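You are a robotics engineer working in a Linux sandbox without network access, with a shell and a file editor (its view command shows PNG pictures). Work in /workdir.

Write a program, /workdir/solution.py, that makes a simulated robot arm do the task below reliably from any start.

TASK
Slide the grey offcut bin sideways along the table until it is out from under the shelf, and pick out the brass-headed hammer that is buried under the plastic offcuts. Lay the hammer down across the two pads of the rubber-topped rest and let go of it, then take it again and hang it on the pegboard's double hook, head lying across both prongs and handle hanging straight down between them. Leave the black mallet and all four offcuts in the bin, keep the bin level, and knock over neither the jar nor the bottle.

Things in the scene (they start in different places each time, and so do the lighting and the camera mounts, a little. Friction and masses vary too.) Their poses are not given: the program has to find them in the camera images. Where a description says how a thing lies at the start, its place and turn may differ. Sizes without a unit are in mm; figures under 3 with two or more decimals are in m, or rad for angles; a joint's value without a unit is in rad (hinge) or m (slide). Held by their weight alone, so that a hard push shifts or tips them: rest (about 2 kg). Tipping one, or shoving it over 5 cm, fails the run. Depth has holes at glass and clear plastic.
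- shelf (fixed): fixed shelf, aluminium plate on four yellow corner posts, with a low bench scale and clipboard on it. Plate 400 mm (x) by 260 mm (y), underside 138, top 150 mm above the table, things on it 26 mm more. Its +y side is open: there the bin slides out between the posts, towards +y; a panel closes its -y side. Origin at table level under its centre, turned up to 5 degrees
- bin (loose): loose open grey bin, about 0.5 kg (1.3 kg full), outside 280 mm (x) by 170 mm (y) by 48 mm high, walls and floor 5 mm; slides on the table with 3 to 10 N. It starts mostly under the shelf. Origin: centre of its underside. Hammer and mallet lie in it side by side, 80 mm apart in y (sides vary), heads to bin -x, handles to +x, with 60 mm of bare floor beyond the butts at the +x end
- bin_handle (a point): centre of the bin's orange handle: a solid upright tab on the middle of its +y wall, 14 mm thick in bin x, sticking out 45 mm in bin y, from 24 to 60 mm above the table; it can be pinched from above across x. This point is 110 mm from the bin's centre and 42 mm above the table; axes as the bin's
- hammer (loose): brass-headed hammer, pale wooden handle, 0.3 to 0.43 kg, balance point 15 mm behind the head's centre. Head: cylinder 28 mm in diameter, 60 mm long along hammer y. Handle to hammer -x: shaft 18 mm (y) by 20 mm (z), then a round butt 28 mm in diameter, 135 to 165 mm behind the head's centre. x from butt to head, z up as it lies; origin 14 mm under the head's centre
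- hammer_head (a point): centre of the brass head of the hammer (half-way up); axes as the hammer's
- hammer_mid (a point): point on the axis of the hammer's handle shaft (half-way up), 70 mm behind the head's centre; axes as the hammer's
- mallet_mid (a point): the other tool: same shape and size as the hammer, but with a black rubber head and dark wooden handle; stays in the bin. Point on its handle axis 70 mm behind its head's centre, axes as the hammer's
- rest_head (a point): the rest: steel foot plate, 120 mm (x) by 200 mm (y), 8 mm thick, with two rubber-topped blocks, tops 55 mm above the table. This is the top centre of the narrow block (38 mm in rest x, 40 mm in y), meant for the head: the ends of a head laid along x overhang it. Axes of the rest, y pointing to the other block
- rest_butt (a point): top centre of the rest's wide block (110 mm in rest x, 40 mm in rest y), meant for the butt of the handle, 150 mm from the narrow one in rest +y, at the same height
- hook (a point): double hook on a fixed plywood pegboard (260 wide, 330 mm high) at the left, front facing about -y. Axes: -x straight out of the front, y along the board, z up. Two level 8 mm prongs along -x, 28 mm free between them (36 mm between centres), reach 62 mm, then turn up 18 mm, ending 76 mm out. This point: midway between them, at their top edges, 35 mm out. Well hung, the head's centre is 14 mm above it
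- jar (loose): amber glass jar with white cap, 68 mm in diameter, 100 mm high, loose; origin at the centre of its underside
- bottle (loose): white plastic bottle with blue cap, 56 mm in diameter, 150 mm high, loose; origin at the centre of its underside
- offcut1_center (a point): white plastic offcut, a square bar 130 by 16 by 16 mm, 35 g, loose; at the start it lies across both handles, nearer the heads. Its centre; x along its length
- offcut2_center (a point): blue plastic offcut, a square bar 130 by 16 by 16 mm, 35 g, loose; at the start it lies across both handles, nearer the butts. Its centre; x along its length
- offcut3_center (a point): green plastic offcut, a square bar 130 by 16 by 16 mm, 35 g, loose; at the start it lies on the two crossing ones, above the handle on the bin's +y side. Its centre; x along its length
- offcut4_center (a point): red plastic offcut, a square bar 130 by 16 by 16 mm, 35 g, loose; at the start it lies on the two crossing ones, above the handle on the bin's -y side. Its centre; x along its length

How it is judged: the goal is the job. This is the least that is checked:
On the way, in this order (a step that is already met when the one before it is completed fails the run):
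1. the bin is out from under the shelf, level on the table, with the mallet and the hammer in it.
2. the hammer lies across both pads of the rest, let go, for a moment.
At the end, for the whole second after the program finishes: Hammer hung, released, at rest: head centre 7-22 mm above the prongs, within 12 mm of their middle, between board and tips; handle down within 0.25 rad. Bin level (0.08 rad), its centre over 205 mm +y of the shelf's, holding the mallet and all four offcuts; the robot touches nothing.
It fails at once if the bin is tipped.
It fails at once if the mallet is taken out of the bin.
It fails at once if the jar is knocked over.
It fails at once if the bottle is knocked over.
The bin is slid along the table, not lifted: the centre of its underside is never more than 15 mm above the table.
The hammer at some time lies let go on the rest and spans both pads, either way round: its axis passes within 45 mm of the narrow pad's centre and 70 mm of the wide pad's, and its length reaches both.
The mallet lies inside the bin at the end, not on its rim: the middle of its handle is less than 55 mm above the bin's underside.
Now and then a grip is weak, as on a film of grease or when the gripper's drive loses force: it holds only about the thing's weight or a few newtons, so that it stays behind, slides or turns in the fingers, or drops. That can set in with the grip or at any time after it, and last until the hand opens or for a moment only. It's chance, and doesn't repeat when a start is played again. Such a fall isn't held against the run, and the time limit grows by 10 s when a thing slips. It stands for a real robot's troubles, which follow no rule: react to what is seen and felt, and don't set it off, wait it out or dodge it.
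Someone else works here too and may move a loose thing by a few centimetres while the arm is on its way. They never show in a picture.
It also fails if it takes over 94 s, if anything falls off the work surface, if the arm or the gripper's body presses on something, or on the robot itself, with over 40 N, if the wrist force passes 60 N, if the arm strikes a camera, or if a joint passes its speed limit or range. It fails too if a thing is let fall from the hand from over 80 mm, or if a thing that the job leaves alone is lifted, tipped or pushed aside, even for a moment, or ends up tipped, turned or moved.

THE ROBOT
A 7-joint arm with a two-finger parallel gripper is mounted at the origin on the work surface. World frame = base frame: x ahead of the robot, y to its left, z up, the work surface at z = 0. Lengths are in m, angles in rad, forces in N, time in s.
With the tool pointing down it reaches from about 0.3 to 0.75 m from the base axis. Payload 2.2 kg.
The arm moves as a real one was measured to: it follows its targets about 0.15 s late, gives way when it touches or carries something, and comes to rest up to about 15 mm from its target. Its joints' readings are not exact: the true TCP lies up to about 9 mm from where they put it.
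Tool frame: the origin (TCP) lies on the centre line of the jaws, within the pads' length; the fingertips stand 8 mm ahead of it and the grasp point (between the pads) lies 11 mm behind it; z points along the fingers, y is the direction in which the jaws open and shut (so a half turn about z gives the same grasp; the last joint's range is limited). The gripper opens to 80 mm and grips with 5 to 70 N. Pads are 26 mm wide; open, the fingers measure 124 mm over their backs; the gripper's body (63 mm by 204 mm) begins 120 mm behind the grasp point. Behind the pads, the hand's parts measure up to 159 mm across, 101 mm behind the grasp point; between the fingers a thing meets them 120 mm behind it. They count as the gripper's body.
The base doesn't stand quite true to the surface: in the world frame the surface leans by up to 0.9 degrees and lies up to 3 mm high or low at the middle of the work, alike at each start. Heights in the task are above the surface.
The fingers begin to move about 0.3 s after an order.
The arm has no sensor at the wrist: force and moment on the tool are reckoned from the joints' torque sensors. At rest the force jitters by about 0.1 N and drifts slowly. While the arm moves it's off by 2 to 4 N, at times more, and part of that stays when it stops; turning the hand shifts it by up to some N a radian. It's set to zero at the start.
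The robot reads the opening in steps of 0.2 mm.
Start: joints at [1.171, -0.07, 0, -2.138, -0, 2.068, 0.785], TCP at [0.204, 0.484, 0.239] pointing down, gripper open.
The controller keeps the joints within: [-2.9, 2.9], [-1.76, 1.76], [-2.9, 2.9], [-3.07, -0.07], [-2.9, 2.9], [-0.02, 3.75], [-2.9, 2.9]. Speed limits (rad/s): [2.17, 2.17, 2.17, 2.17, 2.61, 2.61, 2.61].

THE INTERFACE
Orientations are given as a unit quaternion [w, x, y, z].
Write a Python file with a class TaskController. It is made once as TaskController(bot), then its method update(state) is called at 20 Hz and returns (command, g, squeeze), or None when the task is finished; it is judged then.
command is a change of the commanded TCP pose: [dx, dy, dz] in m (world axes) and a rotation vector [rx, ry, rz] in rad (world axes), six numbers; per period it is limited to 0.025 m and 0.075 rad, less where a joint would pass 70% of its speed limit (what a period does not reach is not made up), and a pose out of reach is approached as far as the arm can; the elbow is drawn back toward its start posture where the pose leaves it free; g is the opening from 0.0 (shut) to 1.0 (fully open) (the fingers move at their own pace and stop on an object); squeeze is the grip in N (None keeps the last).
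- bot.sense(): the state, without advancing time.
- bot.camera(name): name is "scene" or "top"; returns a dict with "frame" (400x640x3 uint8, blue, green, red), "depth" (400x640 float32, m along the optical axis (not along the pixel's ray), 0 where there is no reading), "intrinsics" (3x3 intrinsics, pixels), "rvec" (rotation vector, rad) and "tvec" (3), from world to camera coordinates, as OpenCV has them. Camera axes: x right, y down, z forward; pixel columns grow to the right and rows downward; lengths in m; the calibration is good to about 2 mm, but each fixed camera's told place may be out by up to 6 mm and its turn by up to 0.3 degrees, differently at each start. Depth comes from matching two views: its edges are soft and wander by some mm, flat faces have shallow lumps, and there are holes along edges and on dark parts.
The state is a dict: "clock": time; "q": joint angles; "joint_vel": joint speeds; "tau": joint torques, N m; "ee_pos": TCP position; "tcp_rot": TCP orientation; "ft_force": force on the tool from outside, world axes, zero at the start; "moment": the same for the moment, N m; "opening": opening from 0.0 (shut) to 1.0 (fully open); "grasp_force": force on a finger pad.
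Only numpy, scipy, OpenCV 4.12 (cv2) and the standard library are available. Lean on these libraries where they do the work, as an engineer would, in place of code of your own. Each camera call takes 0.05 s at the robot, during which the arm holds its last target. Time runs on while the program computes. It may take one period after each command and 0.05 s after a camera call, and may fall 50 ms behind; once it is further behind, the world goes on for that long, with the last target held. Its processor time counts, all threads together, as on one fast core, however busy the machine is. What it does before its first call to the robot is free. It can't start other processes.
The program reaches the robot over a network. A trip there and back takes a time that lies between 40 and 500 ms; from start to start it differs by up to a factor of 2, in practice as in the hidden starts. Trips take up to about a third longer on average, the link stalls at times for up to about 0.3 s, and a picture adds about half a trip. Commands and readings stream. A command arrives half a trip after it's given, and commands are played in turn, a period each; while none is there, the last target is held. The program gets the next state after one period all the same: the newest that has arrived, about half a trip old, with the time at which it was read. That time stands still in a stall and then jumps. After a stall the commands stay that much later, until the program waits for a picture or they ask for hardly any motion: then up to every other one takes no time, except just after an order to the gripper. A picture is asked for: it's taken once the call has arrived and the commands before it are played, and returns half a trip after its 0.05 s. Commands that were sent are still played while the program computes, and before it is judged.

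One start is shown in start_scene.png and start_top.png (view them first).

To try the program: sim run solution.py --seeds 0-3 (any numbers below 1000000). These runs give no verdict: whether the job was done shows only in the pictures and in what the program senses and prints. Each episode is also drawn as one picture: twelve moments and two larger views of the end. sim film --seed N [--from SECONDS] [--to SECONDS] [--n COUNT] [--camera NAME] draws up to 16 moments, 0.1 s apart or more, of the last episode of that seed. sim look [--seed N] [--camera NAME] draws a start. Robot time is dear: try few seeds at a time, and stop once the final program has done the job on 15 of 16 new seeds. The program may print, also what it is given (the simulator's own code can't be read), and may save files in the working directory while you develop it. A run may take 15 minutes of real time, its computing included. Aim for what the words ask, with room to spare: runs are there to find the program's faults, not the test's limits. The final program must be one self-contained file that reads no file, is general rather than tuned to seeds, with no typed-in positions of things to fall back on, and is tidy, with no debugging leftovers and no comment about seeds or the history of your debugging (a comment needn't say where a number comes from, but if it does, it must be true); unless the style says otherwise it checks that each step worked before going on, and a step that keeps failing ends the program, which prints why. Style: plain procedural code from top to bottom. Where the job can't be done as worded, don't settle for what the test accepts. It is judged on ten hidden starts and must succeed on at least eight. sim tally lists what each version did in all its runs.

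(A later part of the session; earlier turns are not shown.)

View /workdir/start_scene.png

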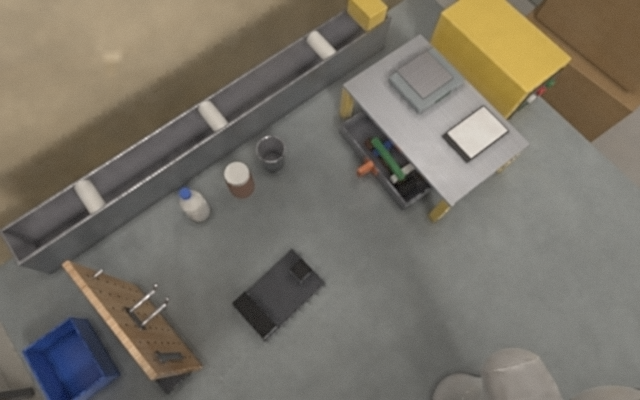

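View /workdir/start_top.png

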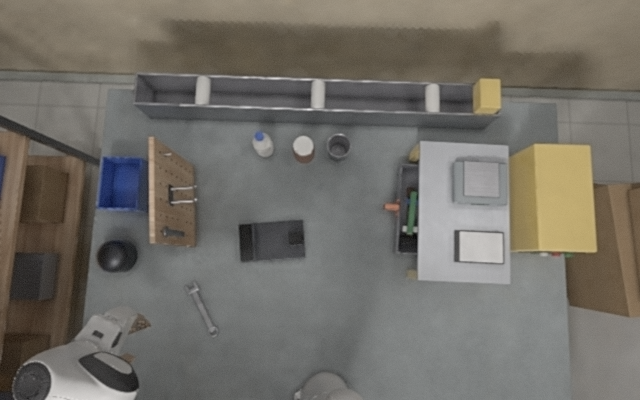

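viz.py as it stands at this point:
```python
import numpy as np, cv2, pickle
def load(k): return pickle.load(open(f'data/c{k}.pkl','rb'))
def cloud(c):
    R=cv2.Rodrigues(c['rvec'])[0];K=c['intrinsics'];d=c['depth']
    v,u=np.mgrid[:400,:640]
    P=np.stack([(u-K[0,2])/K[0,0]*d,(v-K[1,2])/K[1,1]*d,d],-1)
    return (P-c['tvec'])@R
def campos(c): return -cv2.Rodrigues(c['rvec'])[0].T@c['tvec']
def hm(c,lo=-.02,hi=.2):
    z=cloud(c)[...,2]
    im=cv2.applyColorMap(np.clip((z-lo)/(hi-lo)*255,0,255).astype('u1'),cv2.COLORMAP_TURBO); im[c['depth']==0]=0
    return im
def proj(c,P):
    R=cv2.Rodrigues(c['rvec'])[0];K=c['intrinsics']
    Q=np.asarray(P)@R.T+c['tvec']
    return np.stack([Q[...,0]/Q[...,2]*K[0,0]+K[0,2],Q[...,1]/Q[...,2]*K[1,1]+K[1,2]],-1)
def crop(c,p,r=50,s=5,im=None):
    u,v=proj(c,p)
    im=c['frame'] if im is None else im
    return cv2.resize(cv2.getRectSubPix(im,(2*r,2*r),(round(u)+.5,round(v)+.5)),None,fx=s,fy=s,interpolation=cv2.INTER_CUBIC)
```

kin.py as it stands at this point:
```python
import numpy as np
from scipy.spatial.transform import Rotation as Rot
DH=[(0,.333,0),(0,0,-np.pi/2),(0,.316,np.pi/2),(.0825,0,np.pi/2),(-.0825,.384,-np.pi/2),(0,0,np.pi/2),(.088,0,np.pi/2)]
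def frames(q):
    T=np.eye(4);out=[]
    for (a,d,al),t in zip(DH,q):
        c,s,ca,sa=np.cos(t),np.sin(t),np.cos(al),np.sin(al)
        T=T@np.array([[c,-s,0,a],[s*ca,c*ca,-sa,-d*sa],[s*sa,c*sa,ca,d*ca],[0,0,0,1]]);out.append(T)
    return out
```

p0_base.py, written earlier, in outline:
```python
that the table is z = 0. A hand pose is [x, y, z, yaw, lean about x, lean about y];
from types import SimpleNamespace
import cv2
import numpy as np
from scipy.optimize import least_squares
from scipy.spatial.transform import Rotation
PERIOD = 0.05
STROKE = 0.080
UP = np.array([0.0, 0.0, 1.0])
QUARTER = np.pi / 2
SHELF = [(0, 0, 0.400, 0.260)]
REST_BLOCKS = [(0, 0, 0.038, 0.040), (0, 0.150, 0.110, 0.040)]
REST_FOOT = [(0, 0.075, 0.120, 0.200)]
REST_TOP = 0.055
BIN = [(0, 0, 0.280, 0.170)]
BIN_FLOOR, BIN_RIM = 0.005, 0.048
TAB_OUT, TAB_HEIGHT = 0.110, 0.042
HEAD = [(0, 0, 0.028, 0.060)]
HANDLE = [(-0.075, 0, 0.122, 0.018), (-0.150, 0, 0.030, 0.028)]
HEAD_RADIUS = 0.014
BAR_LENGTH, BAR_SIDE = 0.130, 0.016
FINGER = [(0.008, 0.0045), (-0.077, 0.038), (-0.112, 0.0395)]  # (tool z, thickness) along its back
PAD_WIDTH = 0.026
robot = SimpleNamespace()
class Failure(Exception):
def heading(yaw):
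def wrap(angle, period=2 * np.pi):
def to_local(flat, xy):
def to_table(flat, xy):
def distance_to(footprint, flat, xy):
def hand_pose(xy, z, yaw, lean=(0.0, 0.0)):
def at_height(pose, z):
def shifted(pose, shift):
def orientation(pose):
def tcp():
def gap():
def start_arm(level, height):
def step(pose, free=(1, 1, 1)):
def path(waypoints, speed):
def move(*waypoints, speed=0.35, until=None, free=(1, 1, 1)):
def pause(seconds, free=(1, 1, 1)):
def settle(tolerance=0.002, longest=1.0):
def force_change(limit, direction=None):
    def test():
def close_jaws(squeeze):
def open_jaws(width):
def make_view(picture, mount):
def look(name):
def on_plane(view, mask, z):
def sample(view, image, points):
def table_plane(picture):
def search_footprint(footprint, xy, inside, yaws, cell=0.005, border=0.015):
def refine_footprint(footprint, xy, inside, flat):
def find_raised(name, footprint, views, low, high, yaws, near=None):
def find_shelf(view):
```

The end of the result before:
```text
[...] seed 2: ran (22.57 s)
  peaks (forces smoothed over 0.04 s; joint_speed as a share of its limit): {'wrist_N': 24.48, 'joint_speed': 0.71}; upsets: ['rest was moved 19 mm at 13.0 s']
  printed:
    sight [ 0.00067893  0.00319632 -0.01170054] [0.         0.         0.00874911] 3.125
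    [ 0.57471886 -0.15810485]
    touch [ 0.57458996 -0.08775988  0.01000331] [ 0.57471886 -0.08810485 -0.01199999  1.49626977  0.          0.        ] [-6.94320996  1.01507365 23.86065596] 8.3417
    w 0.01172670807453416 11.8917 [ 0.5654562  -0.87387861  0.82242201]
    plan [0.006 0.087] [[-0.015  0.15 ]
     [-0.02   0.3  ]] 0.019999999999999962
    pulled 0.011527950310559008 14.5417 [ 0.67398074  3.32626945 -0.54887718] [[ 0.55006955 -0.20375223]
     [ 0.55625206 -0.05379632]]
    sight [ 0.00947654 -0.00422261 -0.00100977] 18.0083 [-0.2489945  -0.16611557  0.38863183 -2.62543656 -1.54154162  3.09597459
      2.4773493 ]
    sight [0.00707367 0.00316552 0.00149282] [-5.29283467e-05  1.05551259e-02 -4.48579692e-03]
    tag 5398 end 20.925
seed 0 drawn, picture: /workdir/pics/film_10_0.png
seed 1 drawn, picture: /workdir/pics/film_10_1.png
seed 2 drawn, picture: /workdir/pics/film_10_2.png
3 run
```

```bash
cd /workdir; cat > dv.py <<'E'
import pickle,sys,numpy as np,cv2
from viz import crop,proj
def run(tag): return pickle.load(open(f'runs/{tag}.pkl','rb'))
def trace(tag,a,b,n=2):
    for st,g,p,tr,j in run(tag)['log'][::n]:
        if a<=st['clock']<=b: print('%.2f'%st['clock'],g[:4].round(3),((p-g[:3])*1000).round(1),'trim',(tr[:3]*1000).round(0),tr[3:].round(2),'F',st['ft_force'].round(1),'gap %.1f/%.0f'%(st['opening']*80,j*1000),round(st['grasp_force']))
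def sheet(tag,r=80,s=2,out='a.png',cols=5):
    ims=[]
    for p in run(tag)['pics'][2:]:
        im=crop(p['pic'],p['st']['ee_pos']*[1,1,.6],r,s);cv2.putText(im,'%s %.1f'%(p['name'],p['st']['clock']),(3,14),0,.5,(0,255,255));ims.append(im)
    while len(ims)%cols: ims.append(ims[0]*0)
    cv2.imwrite(out,np.vstack([np.hstack(ims[i:i+cols]) for i in range(0,len(ims),cols)]))
E
python3 -c "
from dv import *
trace('8702',2,15,3)
o=[]
for t in ('8702','1355','5398'):
  P=run(t)['pics'];o.append(np.hstack([crop(P[i]['pic'],P[i]['st']['ee_pos']+d,80,2.5) for i,d in ((2,[0,0,0]),(4,[0,-.1,0]),(6,[0,-.12,-.1]),(9,[0,0,0]))]))
cv2.imwrite('a.png',np.vstack(o))
"
```

View /workdir/a.png

```text
2.13 [ 0.516 -0.105  0.12   1.489] [-19.6  42.9   7.7] trim [ 7. 13. -1.] [-0.   -0.01  0.03] F [ 0.  -0.3 -3.5] gap 79.9/80 0
2.28 [ 0.516 -0.105  0.12   1.489] [ 1.1 17.1 -9.7] trim [6. 7. 3.] [-0.01  0.    0.03] F [-0.9 -0.2 -4.2] gap 79.9/80 0
2.43 [ 0.516 -0.105  0.12   1.489] [  7.3  14.4 -10.8] trim [3. 0. 9.] [-0.02  0.    0.03] F [-2.4 -0.2 -3.4] gap 79.9/80 0
2.58 [ 0.516 -0.105  0.12   1.489] [ 9.5 10.1 -3.6] trim [-1. -5. 12.] [-0.02  0.01  0.03] F [-0.7  0.3 -3. ] gap 79.9/80 0
2.73 [ 0.516 -0.105  0.12   1.489] [8.5 1.  3.7] trim [-6. -7. 11.] [-0.01  0.01  0.02] F [-1.7 -1.1 -3.6] gap 79.9/80 0
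2.88 [ 0.516 -0.105  0.12   1.489] [ 4.  -4.5  5.9] trim [-9. -6.  8.] [-0.01  0.02  0.02] F [-1.2 -1.1 -2.7] gap 79.9/80 0
3.03 [ 0.516 -0.105  0.12   1.489] [-1.  -4.4  4.1] trim [-9. -4.  6.] [-0.01  0.02  0.02] F [-0.6 -0.5 -3.4] gap 79.9/80 0
3.48 [ 0.516 -0.103  0.11   1.489] [-4.4 -2.3 10.2] trim [-7. -3.  5.] [-0.01  0.02  0.01] F [-2.6 -0.7 -1.9] gap 79.9/50 0
3.63 [ 0.516 -0.097  0.087  1.489] [-4.6 -9.1 33.3] trim [-5. -3.  5.] [-0.01  0.01  0.01] F [-2.4 -0.3 -3. ] gap 79.9/50 0
3.78 [ 0.516 -0.091  0.062  1.489] [ -5.9 -15.9  49. ] trim [-2. -2.  6.] [-0.01  0.01  0.01] F [-1.6  0.6 -1.4] gap 78.9/50 0
3.93 [ 0.516 -0.086  0.044  1.489] [ -7.2 -19.3  43.2] trim [1. 1. 6.] [-0.01  0.01  0.01] F [-2.9  0.9 -1.6] gap 66.0/50 0
4.08 [ 0.516 -0.085  0.04   1.489] [ -8.8 -17.4  26.3] trim [5. 6. 7.] [-0.01  0.01  0.01] F [-1.6 -1.3 -0.9] gap 52.3/50 0
4.23 [ 0.516 -0.085  0.04   1.489] [-6.9 -9.2 12. ] trim [ 9. 11.  6.] [0.   0.01 0.01] F [-1.3 -2.6 -0.8] gap 50.1/50 0
4.38 [ 0.516 -0.085  0.04   1.489] [-2.7  2.6  7.9] trim [11. 11.  2.] [ 0.01 -0.    0.01] F [-3.2 -0.5 -1.7] gap 50.1/50 0
4.53 [ 0.516 -0.085  0.04   1.489] [ 2.1 12.3  8.4] trim [11.  7. -2.] [ 0.02 -0.01  0.01] F [-1.9  0.5  0.7] gap 50.1/50 0
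4.68 [ 0.516 -0.085  0.04   1.489] [3.7 9.9 5. ] trim [ 9.  1. -5.] [ 0.02 -0.02  0.01] F [-2.6  0.7  0.1] gap 50.1/50 0
4.83 [ 0.516 -0.085  0.04   1.489] [ 3.8  2.5 -0.2] trim [ 7. -1. -6.] [ 0.02 -0.02  0.01] F [-1.8  0.5 -0.5] gap 50.1/50 0
4.98 [ 0.516 -0.085  0.04   1.489] [ 3.6 -2.9 -3.6] trim [ 5. -1. -5.] [ 0.02 -0.02  0.01] F [-2.2  0.1 -1.1] gap 50.1/50 0
5.13 [ 0.516 -0.085  0.039  1.489] [ 3.  -3.8 -4.3] trim [ 4.  1. -4.] [ 0.02 -0.03  0.01] F [-2.3 -0.  -0.3] gap 50.1/50 0
5.28 [ 0.516 -0.085  0.037  1.489] [ 2.9 -1.8 -2.8] trim [ 2.  2. -4.] [ 0.02 -0.03  0.01] F [-2.1 -0.4  0. ] gap 50.1/50 0
5.43 [ 0.516 -0.085  0.034  1.489] [ 2.2  0.5 -1.1] trim [ 1.  3. -4.] [ 0.02 -0.03  0.01] F [-1.7 -0.5 -0.2] gap 50.1/50 0
5.58 [ 0.516 -0.085  0.031  1.489] [ 0.3  1.8 -0.2] trim [ 1.  2. -4.] [ 0.02 -0.03  0.01] F [-1.8 -0.1 -0.5] gap 50.1/50 0
5.73 [ 0.516 -0.085  0.028  1.489] [-1.6  1.8  0.8] trim [ 1.  1. -4.] [ 0.02 -0.03  0.01] F [-1.1 -0.5  0.3] gap 50.1/50 0
5.88 [ 0.516 -0.085  0.025  1.489] [-2.7  1.4  2.6] trim [ 2.  0. -4.] [ 0.02 -0.03  0.01] F [-1.1  0.5 -0.4] gap 50.1/50 0
6.03 [ 0.516 -0.085  0.022  1.489] [-2.9  0.9  4.4] trim [ 4. -0. -4.] [ 0.02 -0.03  0.01] F [-1.2  0.9 -0.3] gap 50.1/50 0
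6.18 [ 0.516 -0.085  0.019  1.489] [-2.7  0.5  4.7] trim [ 5. -1. -4.] [ 0.02 -0.03  0.01] F [-1.2  0.9 -0.5] gap 50.1/50 0
6.33 [ 0.516 -0.085  0.016  1.489] [-2.5  0.4  4.1] trim [ 6. -1. -4.] [ 0.02 -0.03  0.01] F [-1.2  1.  -0.5] gap 50.1/50 0
6.48 [ 0.516 -0.085  0.013  1.489] [-2.2  0.4  4. ] trim [ 7. -1. -4.] [ 0.02 -0.03  0.01] F [-1.7  0.7  0.5] gap 50.1/50 0
6.63 [ 0.516 -0.085  0.01   1.489] [-1.5  0.4  4.4] trim [ 8. -1. -4.] [ 0.02 -0.03  0.01] F [-2.2  0.9  0.4] gap 50.1/50 0
6.78 [ 0.516 -0.085  0.007  1.489] [-0.4  0.3  4.6] trim [ 9. -1. -4.] [ 0.02 -0.03  0.01] F [-2.9  0.9 -0.1] gap 50.1/50 0
6.93 [ 0.516 -0.085  0.004  1.489] [0.5 0.2 5.6] trim [ 9. -1. -4.] [ 0.02 -0.03  0.01] F [-5.3  2.   6.4] gap 49.9/50 3
7.08 [ 5.160e-01 -8.500e-02  1.000e-03  1.489e+00] [0.6 0.2 8.6] trim [ 8. -2. -4.] [ 0.02 -0.03  0.01] F [-5.   1.4  5.9] gap 49.9/50 3
7.23 [ 0.516 -0.085 -0.002  1.489] [ 0.6  0.2 11.4] trim [ 8. -2. -4.] [ 0.02 -0.03  0.01] F [-5.3  1.9  9.1] gap 49.9/50 5
7.38 [ 0.516 -0.085 -0.005  1.489] [ 0.6  0.2 14.2] trim [ 8. -2. -4.] [ 0.02 -0.03  0.01] F [-5.9  1.2 12. ] gap 49.9/50 6
7.53 [ 0.516 -0.085 -0.008  1.489] [ 0.5  0.2 17. ] trim [ 7. -2. -4.] [ 0.02 -0.03  0.01] F [-6.3  1.5 14.9] gap 49.9/50 8
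7.68 [ 0.516 -0.085 -0.011  1.489] [ 0.5  0.1 19.8] trim [ 7. -2. -4.] [ 0.02 -0.03  0.01] F [-7.   1.7 17.9] gap 49.9/50 9
7.83 [ 0.516 -0.085 -0.013  1.489] [ 0.5  0.1 21.6] trim [ 7. -2. -4.] [ 0.02 -0.03  0.01] F [-7.6  2.  21. ] gap 49.9/50 11
7.98 [ 0.516 -0.085 -0.013  1.489] [ 0.5  0.1 21.5] trim [ 7. -2. -4.] [ 0.02 -0.03  0.01] F [-8.   1.9 23.8] gap 49.9/50 12
8.13 [ 0.516 -0.085 -0.013  1.489] [ 0.5  0.1 21.5] trim [ 7. -2. -4.] [ 0.02 -0.03  0.01] F [-8.   2.  24.2] gap 49.9/50 12
8.28 [ 0.516 -0.085 -0.013  1.489] [ 0.5  0.1 21.4] trim [ 7. -2. -4.] [ 0.02 -0.03  0.01] F [-8.4  1.9 24.7] gap 49.9/50 13
8.43 [ 0.516 -0.085  0.008  1.489] [0.5 0.1 0.4] trim [  7.  -2. -12.] [ 0.02 -0.02  0.01] F [-8.6  1.7 25.2] gap 49.9/50 13
8.58 [ 0.516 -0.085  0.057  1.489] [  0.5   0.1 -48.2] trim [  7.  -2. -12.] [ 0.01 -0.02  0.01] F [-8.4  2.4 24.8] gap 49.9/50 13
8.73 [ 0.516 -0.085  0.087  1.489] [  3.4  -0.7 -74.9] trim [  6.  -2. -12.] [ 0.   -0.02  0.01] F [-2.1  1.2 -2.9] gap 50.1/50 0
8.88 [ 0.516 -0.096  0.09   1.489] [ 13.7  11.1 -58.7] trim [ -0.  -1. -12.] [ 0.   -0.01  0.01] F [-1.3  0.9 -2.4] gap 50.1/50 0
9.03 [ 0.516 -0.134  0.09   1.489] [ 14.1  48.9 -20.4] trim [-9.  3. -6.] [0. 0. 0.] F [-1.8  0.1  0.6] gap 50.1/50 0
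9.18 [ 0.516 -0.153  0.09   1.489] [ 5.6 54.4 -5. ] trim [-14.   3.  -2.] [-0.  0. -0.] F [-1.8  1.7  1.9] gap 50.1/50 0
9.33 [ 0.516 -0.153  0.084  1.489] [-4.8 19.2  0.9] trim [-13.   3.   1.] [-0.01  0.   -0.  ] F [-1.5  0.2 -1.4] gap 50.1/50 0
9.48 [ 0.516 -0.153  0.07   1.489] [-9.   1.9 15.4] trim [-9.  1.  2.] [-0.01  0.01 -0.01] F [-1.4 -1.4 -1.6] gap 50.1/50 0
9.63 [ 0.516 -0.153  0.055  1.489] [-9.4  3.  29.2] trim [-5. -0.  2.] [-0.01  0.01 -0.01] F [-2.   0.3 -0.3] gap 50.1/50 0
9.78 [ 0.516 -0.153  0.044  1.489] [-14.2   3.6  29.2] trim [ 1. -2.  2.] [-0.01  0.01 -0.01] F [-2.4 -0.8 -0.2] gap 50.1/50 0
9.93 [ 0.516 -0.153  0.042  1.489] [-13.8   3.5  15.4] trim [ 8. -3.  2.] [-0.01  0.   -0.01] F [-3.2 -0.2  0. ] gap 50.1/50 0
10.08 [ 0.516 -0.153  0.042  1.489] [-6.3  1.8  4.4] trim [13. -5.  0.] [-0.01 -0.01 -0.01] F [-2.   1.8 -1.2] gap 50.1/50 0
10.23 [ 0.516 -0.153  0.042  1.489] [ 2.4 -0.5  2.3] trim [13. -5. -1.] [-0.01 -0.01 -0.01] F [-1.6 -0.4 -1.3] gap 50.1/50 0
10.38 [ 0.516 -0.153  0.042  1.489] [ 6.4 -1.9  2.5] trim [10. -4. -2.] [-0.   -0.02 -0.01] F [-2.2  0.1 -0.3] gap 50.1/50 0
10.53 [ 0.516 -0.153  0.042  1.489] [ 6.7 -2.8  1.5] trim [ 7. -3. -3.] [-0.   -0.02 -0.01] F [-2.3  0.8 -0.9] gap 50.1/50 0
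10.68 [ 0.516 -0.153  0.042  1.489] [ 6.  -3.2  0. ] trim [ 4. -1. -3.] [-0.   -0.02 -0.01] F [-1.1  0.4 -0.1] gap 50.1/50 0
10.83 [ 0.516 -0.153  0.042  1.489] [ 3.7 -2.5 -2.7] trim [ 2.  0. -2.] [ 0.   -0.02 -0.01] F [-2.   0.5  0.6] gap 50.1/50 0
10.98 [ 0.516 -0.153  0.042  1.489] [ 1.9 -1.6 -5. ] trim [ 1.  0. -2.] [ 0.   -0.02 -0.01] F [-1.3  0.5 -1.2] gap 50.1/0 0
11.13 [ 0.516 -0.153  0.042  1.489] [ 1.1 -0.9 -5.5] trim [ 1.  0. -2.] [ 0.   -0.02 -0.01] F [-2.  -0.2 -1.6] gap 50.1/0 0
11.28 [ 0.516 -0.153  0.042  1.489] [ 0.9 -0.6 -4.3] trim [ 1.  0. -2.] [ 0.   -0.02 -0.01] F [-2.7 -0.2 -2.1] gap 50.1/0 0
11.43 [ 0.516 -0.153  0.042  1.489] [ 0.7 -0.6 -3.9] trim [ 1.  0. -2.] [ 0.   -0.02 -0.01] F [-2.8  0.4 -2. ] gap 40.7/0 0
11.58 [ 0.516 -0.153  0.042  1.489] [ 0.6 -0.5 -4. ] trim [ 1.  0. -2.] [ 0.   -0.02 -0.01] F [-2.6  0.2 -2.2] gap 26.2/0 0
11.73 [ 0.516 -0.153  0.042  1.489] [ 0.3 -0.4 -4.2] trim [ 1.  0. -2.] [ 0.   -0.02 -0.01] F [-0.6 -0.8 -6.6] gap 11.7/0 59
11.88 [ 0.516 -0.149  0.042  1.489] [ 1.1 -4.8 -4.3] trim [ 1.  1. -1.] [ 0.   -0.02 -0.01] F [-2.2  0.1 -1.8] gap 11.7/0 60
12.03 [ 0.515 -0.131  0.042  1.489] [  1.5 -22.7  -4.2] trim [1. 1. 2.] [ 0.   -0.02 -0.01] F [-1.9 -1.5 -2.8] gap 11.7/0 60
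12.18 [ 0.515 -0.109  0.042  1.489] [  2.3 -42.   -4.2] trim [0. 1. 4.] [ 0.   -0.02 -0.01] F [-1.9 -4.4 -4.4] gap 11.7/0 60
12.33 [ 0.515 -0.086  0.042  1.489] [  3.5 -45.5  -4.3] trim [-1.  1.  6.] [ 0.   -0.02 -0.01] F [-1.8 -3.4 -3.4] gap 11.7/0 60
12.48 [ 0.514 -0.064  0.042  1.489] [  3.9 -38.9  -4.2] trim [-2.  1.  8.] [ 0.   -0.02 -0.01] F [ 0.4 -1.  -5. ] gap 11.7/0 60
12.63 [ 0.508 -0.042  0.042  1.489] [  8.1 -35.   -3.2] trim [-4.  1.  9.] [ 0.   -0.02 -0.02] F [-2.4 -1.3 -6.6] gap 11.7/0 60
12.78 [ 0.498 -0.022  0.042  1.489] [ 15.8 -33.2  -2.4] trim [-4.  1. 11.] [-0.   -0.02 -0.02] F [-0.  -0.9 -7.4] gap 11.5/0 60
12.93 [ 0.488 -0.002  0.042  1.489] [ 20.3 -31.5  -2.2] trim [-5.  0. 12.] [-0.01 -0.01 -0.02] F [-0.6 -1.6 -7.8] gap 11.7/0 60
13.08 [0.477 0.017 0.042 1.489] [ 20.7 -30.7  -1.6] trim [-7. -1. 13.] [-0.01 -0.01 -0.02] F [-0.2 -0.3 -7.2] gap 11.7/0 60
13.23 [0.467 0.037 0.042 1.489] [ 19.2 -30.8  -0.5] trim [-8. -2. 13.] [-0.01 -0.01 -0.02] F [-0.9 -1.4 -8.7] gap 11.7/0 60
13.38 [0.457 0.056 0.042 1.489] [ 16.5 -29.7   0.6] trim [-9. -2. 13.] [-0.01 -0.01 -0.02] F [-1.  -0.8 -9.5] gap 11.7/0 60
13.53 [0.453 0.064 0.042 1.489] [  8.3 -17.8   1. ] trim [-9. -2. 13.] [-0.01 -0.01 -0.02] F [-1.1  0.1 -9.4] gap 11.7/0 60
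13.68 [0.453 0.064 0.042 1.489] [-2.  -0.3  1.2] trim [-8. -1. 12.] [-0.01 -0.01 -0.02] F [-1.9  0.5 -8.9] gap 11.7/0 60
13.83 [0.453 0.064 0.042 1.489] [-5.7  5.6  1.7] trim [-6. -3. 11.] [-0.02 -0.01 -0.02] F [-1.3  0.7 -9.1] gap 11.7/0 60
13.98 [0.453 0.064 0.042 1.489] [-5.7  5.4  1.7] trim [-3. -6. 10.] [-0.02 -0.01 -0.02] F [-1.   1.8 -8.1] gap 11.7/0 60
14.13 [0.453 0.064 0.042 1.489] [-5.4  3.6  1.7] trim [-0. -8. 10.] [-0.02 -0.   -0.02] F [-1.4  2.3 -8.7] gap 11.7/0 60
14.28 [0.453 0.064 0.042 1.489] [-4.6  0.   1.8] trim [ 2. -9.  9.] [-0.02 -0.   -0.01] F [-2.4  1.5 -8.6] gap 11.5/0 60
14.43 [0.453 0.064 0.042 1.489] [-3.2 -2.5  2.4] trim [ 4. -8.  8.] [-0.02 -0.   -0.01] F [-2.1  0.3 -9.1] gap 11.5/0 60
14.58 [0.453 0.064 0.042 1.489] [-2.1 -3.2  2.4] trim [ 5. -7.  7.] [-0.02  0.   -0.01] F [-2.9  0.5 -9. ] gap 11.5/60 60
```

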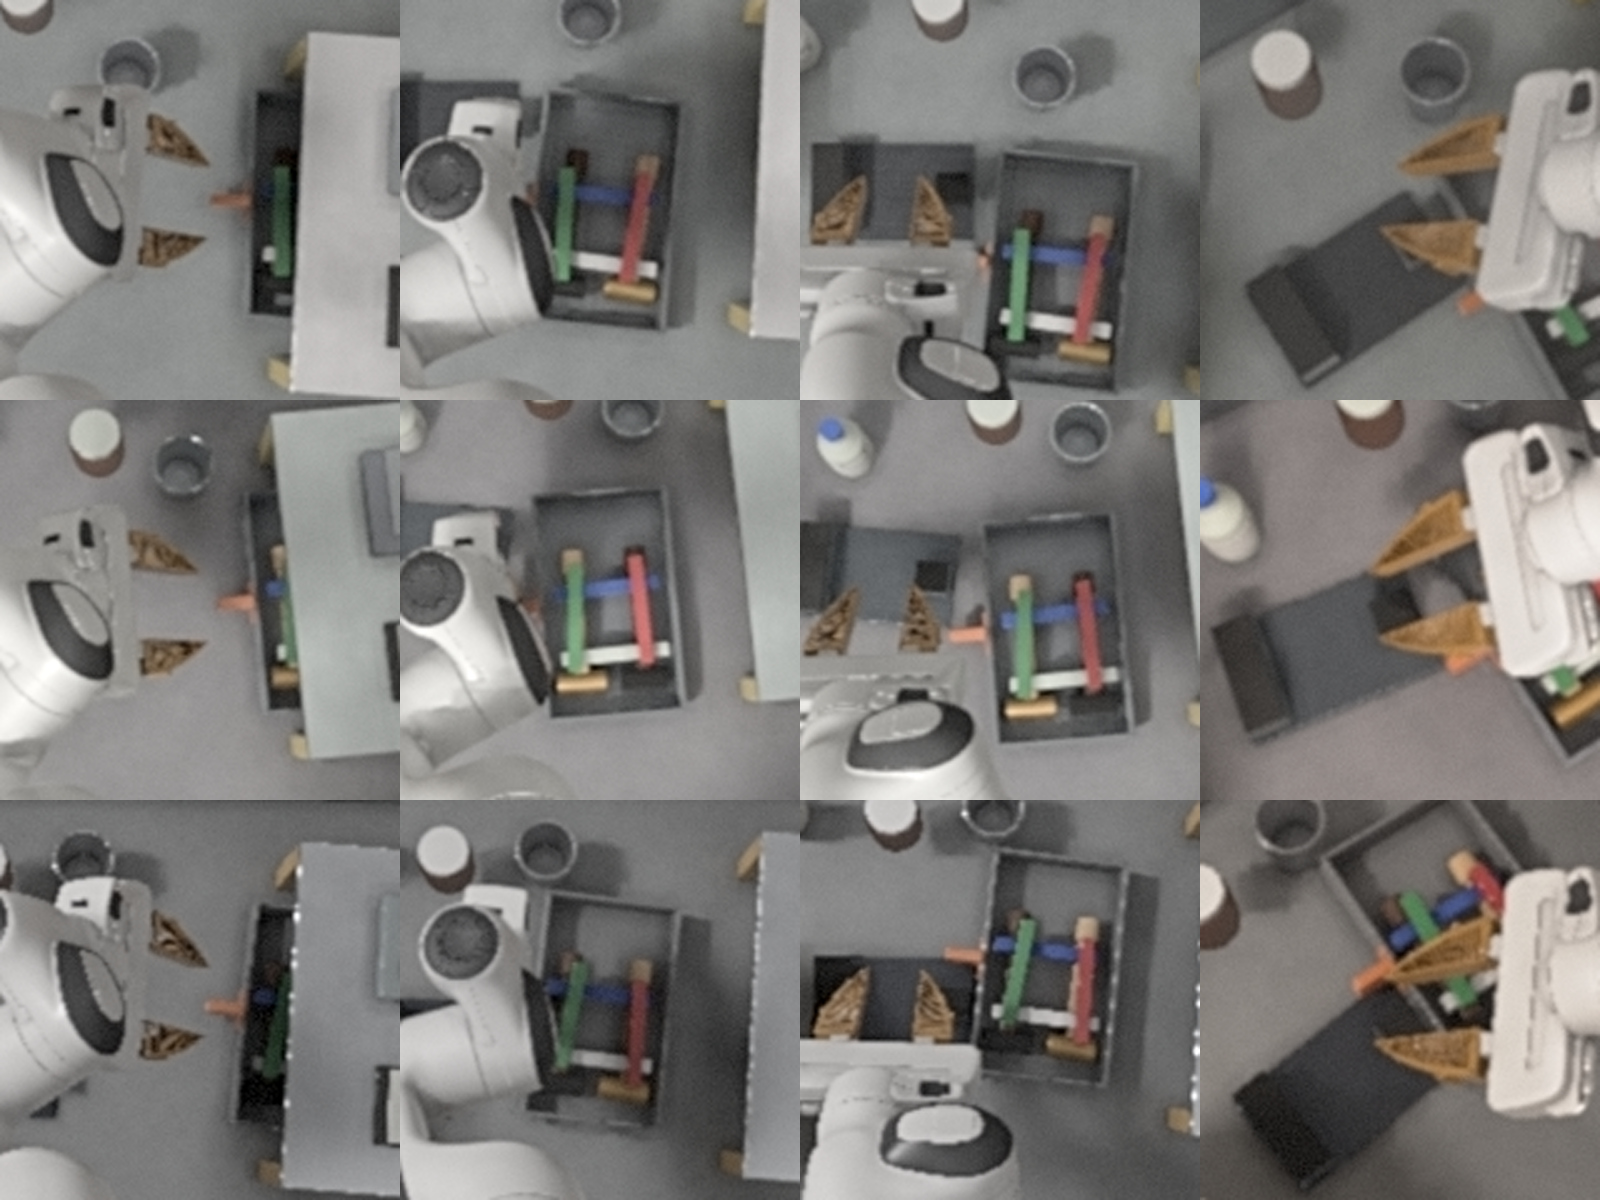

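```bash
cd /workdir; cat > t5.py <<'E'
import pickle,numpy as np
from kin import *
from p0_base import orientation
from scipy.optimize import least_squares
from scipy.signal import lfilter
def fk(q):
    F=frames(q);p=F[-1][:3,3]+.3043*F[-1][:3,2]
    return p,Rot.from_matrix(F[-1][:3,:3])*Rot.from_rotvec([0,0,-.785]),np.array([np.r_[np.cross(T[:3,2],p-T[:3,3]),T[:3,2]] for T in F]).T
sets=[]
log,_=pickle.load(open('ex1.pkl','rb'))
sets.append(([l[0] for l in log],np.array([l[1] for l in log]),Rot.from_quat([l[2] for l in log])))
for tag in ('8702','1355','5398'):
    d=pickle.load(open(f'runs/{tag}.pkl','rb'));L=d['level'];log=d['log']
    P=np.array([L.apply(g[:3]-(p-L.inv().apply(st['ee_pos']))+tr[:3]) for st,g,p,tr,j in log])
    R=Rot.concatenate([L*Rot.from_rotvec(tr[3:])*orientation(g) for st,g,p,tr,j in log])
    sets.append(([l[0] for l in log],np.r_[P[:1],P[:-1]],Rot.concatenate([R[:1],R[:-1]])))
W=np.array([1,1,1,.3,.3,.3])
for S,P,R in sets:
    q=np.array([s['q'] for s in S]);n=len(q);qd=[]
    for i in range(n):
        x=q[min(i+4,n-1)].copy()
        for k in range(3):
            p,r,J=fk(x);x+=np.linalg.pinv(J)@np.r_[P[i]-p,(R[i]*r.inv()).as_rotvec()]
        qd.append(x)
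    qd=np.array(qd);J=np.array([fk(x)[2] for x in q])
    t=np.array([s['clock'] for s in S]);F=np.array([np.linalg.norm(s['ft_force']) for s in S])
    good=np.ones(n,bool);good[:8]=0
    for i in np.where(np.diff(t)>.07)[0]: good[i:i+8]=0
    good&=(F<7)&(np.array([s['grasp_force'] for s in S])<1)
    def sim(w):
        d,a,b,delay=w[:7],w[7:14],w[14:21],w[21]
        u=np.column_stack([np.interp(np.arange(n)-delay,np.arange(n),c) for c in qd.T])+b
        x=q[0].copy();o=[]
        for i in range(n):
            e=u[i]-x;x=x+a*(e-np.clip(e,-d,d));o.append(x)
        return np.array(o)
    f=lambda w:np.r_[(np.einsum('nij,nj->ni',J,sim(w)-q)*W)[good].ravel(),w[14:21]*.5]
    r=least_squares(f,np.r_[[.005]*7,[.3]*7,[0]*7,1.5],x_scale=np.r_[[.005]*7,[.1]*7,[.005]*7,.5],loss='soft_l1',f_scale=.002,max_nfev=30)
    print(r.x[:7].round(4),r.x[7:14].round(2),r.x[14:21].round(4),r.x[21].round(2),(r.fun[:-7].reshape(-1,6).std(0)*1000).round(1),np.median(abs(r.fun[:-7].reshape(-1,6)),0).round(4))
    import cv2
    im=np.full((7*150,n*3,3),255,'u1');lag=np.column_stack([np.interp(np.arange(n)-4.3,np.arange(n),c) for c in qd.T]);v=np.gradient(lag,axis=0)
    for j in range(7):
        im[75+150*j]=200
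        for y,c in (((lag-q)[:,j]*2500,(0,0,255)),(v[:,j]*2500,(255,0,0))):
            cv2.polylines(im,[np.c_[np.arange(n)*3,75+150*j-np.clip(y,-74,74)].astype('i4')],0,c)
    if S is sets[0][0]: cv2.imwrite('a.png',im)
E
python3 t5.py
```

View /workdir/a.png

```text
[ 0.0013  0.0015 -0.0131  0.0026  0.019   0.0174  0.021 ] [0.84 0.44 0.63 0.48 0.6  0.6  0.48] [-0.0137 -0.001  -0.     -0.0034 -0.001   0.0015 -0.0073] 3.47 [3.1 1.9 2.7 1.4 2.2 2. ] [0.0013 0.0009 0.0011 0.0009 0.0018 0.0008]
[ 0.0008  0.0063  0.001  -0.      0.003   0.0095  0.0101] [0.19 0.17 0.18 0.12 0.19 0.14 0.19] [ 0.0038  0.0012 -0.0044 -0.0068 -0.0136  0.0027  0.0104] 2.16 [26.9 39.7 28.2 23.2 26.4 94. ] [0.0058 0.0047 0.0052 0.0031 0.0038 0.0019]
[ 0.0118 -0.0031  0.0027  0.0011 -0.0188  0.0096  0.006 ] [0.22 0.13 0.26 0.13 0.24 0.11 0.19] [ 0.0527 -0.     -0.0613 -0.0034 -0.      0.0072 -0.0162] 1.41 [24.3 15.8 29.  12.7 14.8 41.3] [0.0042 0.0061 0.0049 0.0058 0.0041 0.0033]
[ 0.0015  0.01   -0.0013  0.0259  0.0026 -0.0301  0.0005] [0.09 0.11 0.08 0.09 0.1  0.02 0.09] [-0.001   0.0103 -0.0026  0.0024 -0.0019  0.0326  0.0044] -0.69 [112.1 133.3 234.8 146.4 136.5  54.2] [0.0224 0.0149 0.0073 0.0086 0.0219 0.0042]
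```

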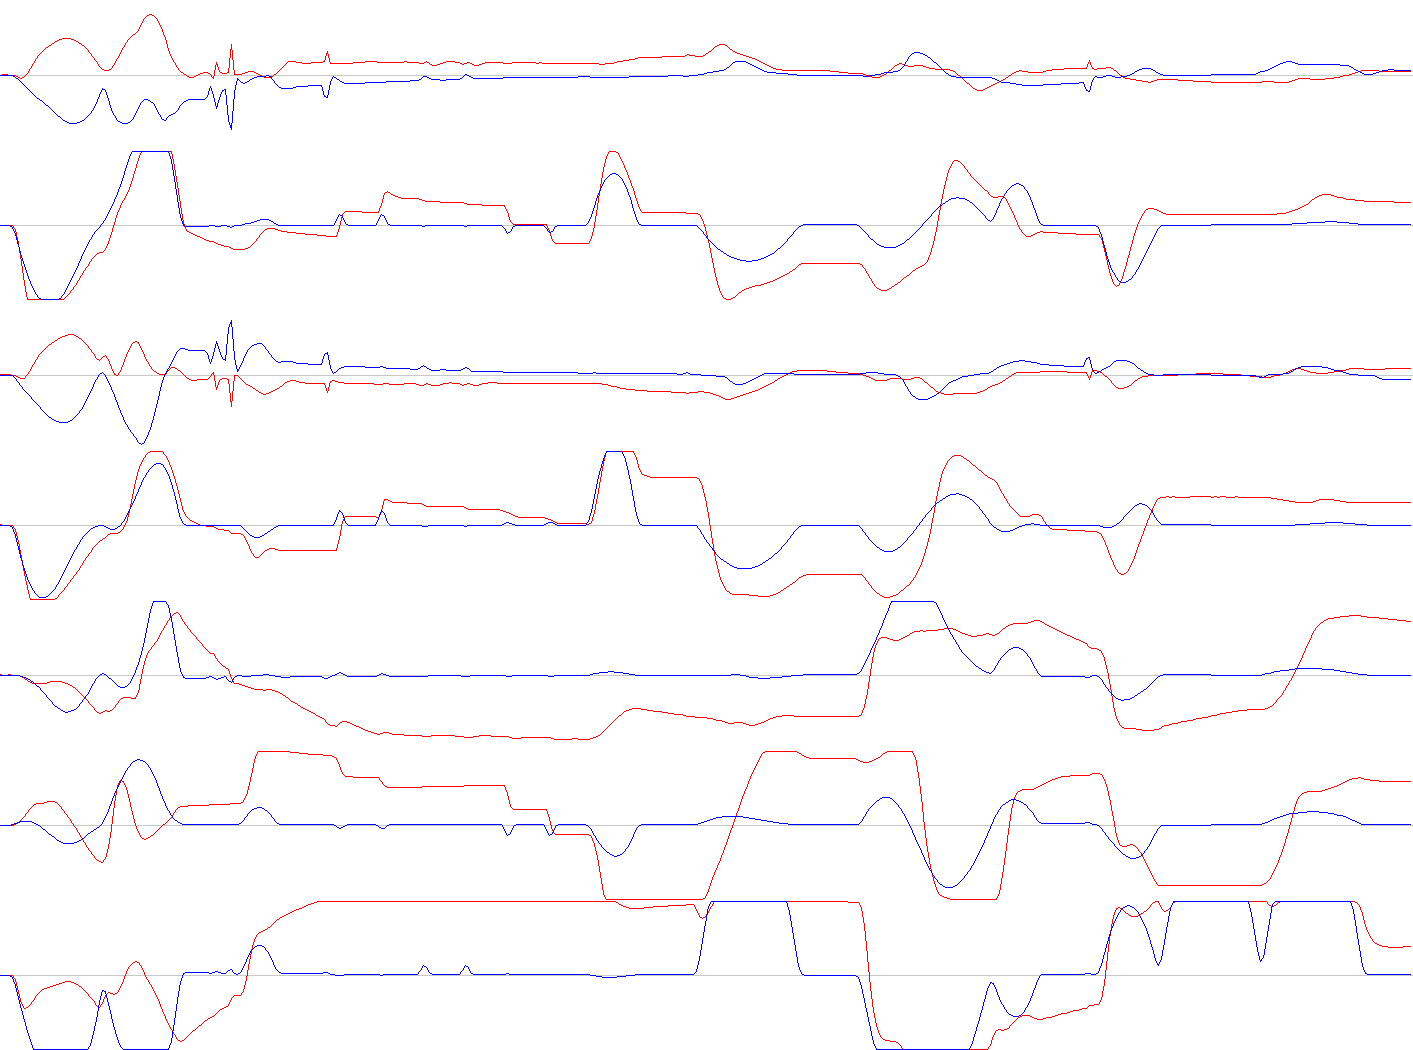

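```bash
cd /workdir; cat > t6.py <<'E'
exec(open('t5.py').read().split("W=np.array")[0])
W=np.array([1,1,1,.2,.2,.2])
S,P,R=sets[0]
q=np.array([s['q'] for s in S]);v=np.array([s['joint_vel'] for s in S]);n=len(q);J=np.array([fk(x)[2] for x in q])
E=np.array([s['ee_pos'] for s in S]);Q=Rot.from_quat([s['tcp_rot'] for s in S],scalar_first=True)
t=np.array([s['clock'] for s in S]);good=np.ones(n,bool);good[:8]=0;good[-2:]=0
for i in np.where(np.diff(t)>.07)[0]: good[i-1:i+6]=0
acc=np.gradient(v,axis=0)/.05
for D in (1,2,3):
  i=np.where(good)[0];e=np.c_[P[i-D]-E[i],(R[i-D]*Q[i].inv()).as_rotvec()]
  def f(w,ret=False):
    s=np.zeros(7);Ss=[]
    for k in range(n):
        if k: s=np.clip(s+(q[k]-q[k-1])/abs(w[2]),-1,1)
        Ss.append(s)
    Ss=np.array(Ss)
    K=np.diag([40,30,50,25,35,25,10])+np.einsum('nij,i,nik->njk',J[i],np.repeat([w[0],w[1]],3),J[i]);C=J[i]@np.linalg.inv(K)
    A=np.concatenate([C*Ss[i][:,None],J[i]*v[i][:,None],C*acc[i][:,None]],2)*W[:,None]
    x=np.linalg.lstsq(A.reshape(-1,21),(e*W).ravel(),rcond=None)[0];r=e*W-A@x
    return (x,r) if ret else r.ravel()
  r=least_squares(f,[750,15,.002],x_scale=[200,5,.001],max_nfev=12)
  x,res=f(r.x,True);print(D,r.x.round(4),x.reshape(3,7).round(3),(res.std(0)*1000).round(1))
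E
python3 t6.py
```

```text
1 [77.5858  0.2688  0.    ] [[ 0.144  0.191 -0.072  0.272  0.412  0.611  0.188]
 [ 0.127  0.147  0.138  0.144  0.174  0.147  0.178]
 [ 0.446  0.718  0.707  0.544  0.221  0.299  0.099]] [3.8 2.  2.5 2.2 2.2 1.9]
2 [75.4838  0.6753  0.    ] [[ 0.139  0.165 -0.09   0.265  0.443  0.623  0.194]
 [ 0.078  0.105  0.091  0.099  0.125  0.102  0.13 ]
 [ 0.231  0.481  0.372  0.317  0.051  0.159  0.033]] [3.5 1.8 2.3 2.1 2.  1.7]
3 [36.5046  0.5925  0.    ] [[ 0.097  0.063 -0.054  0.145  0.461  0.534  0.194]
 [ 0.028  0.065  0.041  0.058  0.075  0.054  0.079]
 [ 0.085  0.242  0.125  0.128 -0.062  0.068 -0.016]] [3.3 1.8 2.1 2.  2.  1.7]
```

```bash
cd /workdir; cat > t7.py <<'E'
exec(open('t5.py').read().split("W=np.array")[0])
W=np.array([1,1,1,.2,.2,.2])
S,P,R=sets[0]
q=np.array([s['q'] for s in S]);n=len(q);J=np.array([fk(x)[2] for x in q]);qd=[]
for i in range(n):
    x=q[min(i+4,n-1)].copy()
    for k in range(3):
        p,r,j=fk(x);x+=np.linalg.pinv(j)@np.r_[P[i]-p,(R[i]*r.inv()).as_rotvec()]
    qd.append(x)
qd=np.array(qd)
t=np.array([s['clock'] for s in S]);good=np.ones(n,bool);good[:8]=0;good[-2:]=0
for i in np.where(np.diff(t)>.07)[0]: good[i-1:i+6]=0
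Kq=np.diag([40,30,50,25,35,25,10.]);Dq=np.diag([4,6,5,5,3,2,1.])
def sim(w):
    f=abs(w[:7]);kx,kr,dx,ds,delay=w[7:12]
    u=np.column_stack([np.interp(np.arange(n)-delay,np.arange(n),c) for c in qd.T])
    K=Kq+np.einsum('nij,i,nik->njk',J,np.repeat([kx,kr],3),J);D=ds*Dq+np.einsum('nij,i,nik->njk',J,np.repeat([dx,2],3),J)
    x=q[0].copy();o=[];v=np.zeros(7)
    for i in range(n):
        A=D[i]+.05*K[i];b=K[i]@(u[i]-x)
        for it in range(8):
            for j in range(7):
                r=b[j]-A[j]@v+A[j,j]*v[j];v[j]=(r-min(max(r,-f[j]),f[j]))/A[j,j]
        x=x+.05*v;o.append(x)
    return np.array(o)
fn=lambda w:(np.einsum('nij,nj->ni',J,sim(w)-q)*W)[good].ravel()
r=least_squares(fn,[.5,.8,.5,.8,.6,.6,.3,750,15,37,1,1.5],x_scale=[.2]*7+[200,5,10,.2,.5],diff_step=.02,loss='soft_l1',f_scale=.002,max_nfev=15)
print(r.x.round(2),(r.fun.reshape(-1,6).std(0)*1000).round(1),np.median(abs(r.fun.reshape(-1,6)),0).round(4))
E
time python3 t7.py
```

```text
[ 5.9000e-01  1.2000e-01 -0.0000e+00  5.7000e-01  1.0400e+00  1.0800e+00
  3.7000e-01  2.1052e+02  1.4540e+01  3.4400e+00  6.5000e-01  2.6900e+00] [2.1 2.  2.9 1.1 1.  1. ] [0.0016 0.0011 0.003  0.0007 0.0006 0.001 ]

real	0m7.746s
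user	0m10.406s
sys	0m0.100s
```

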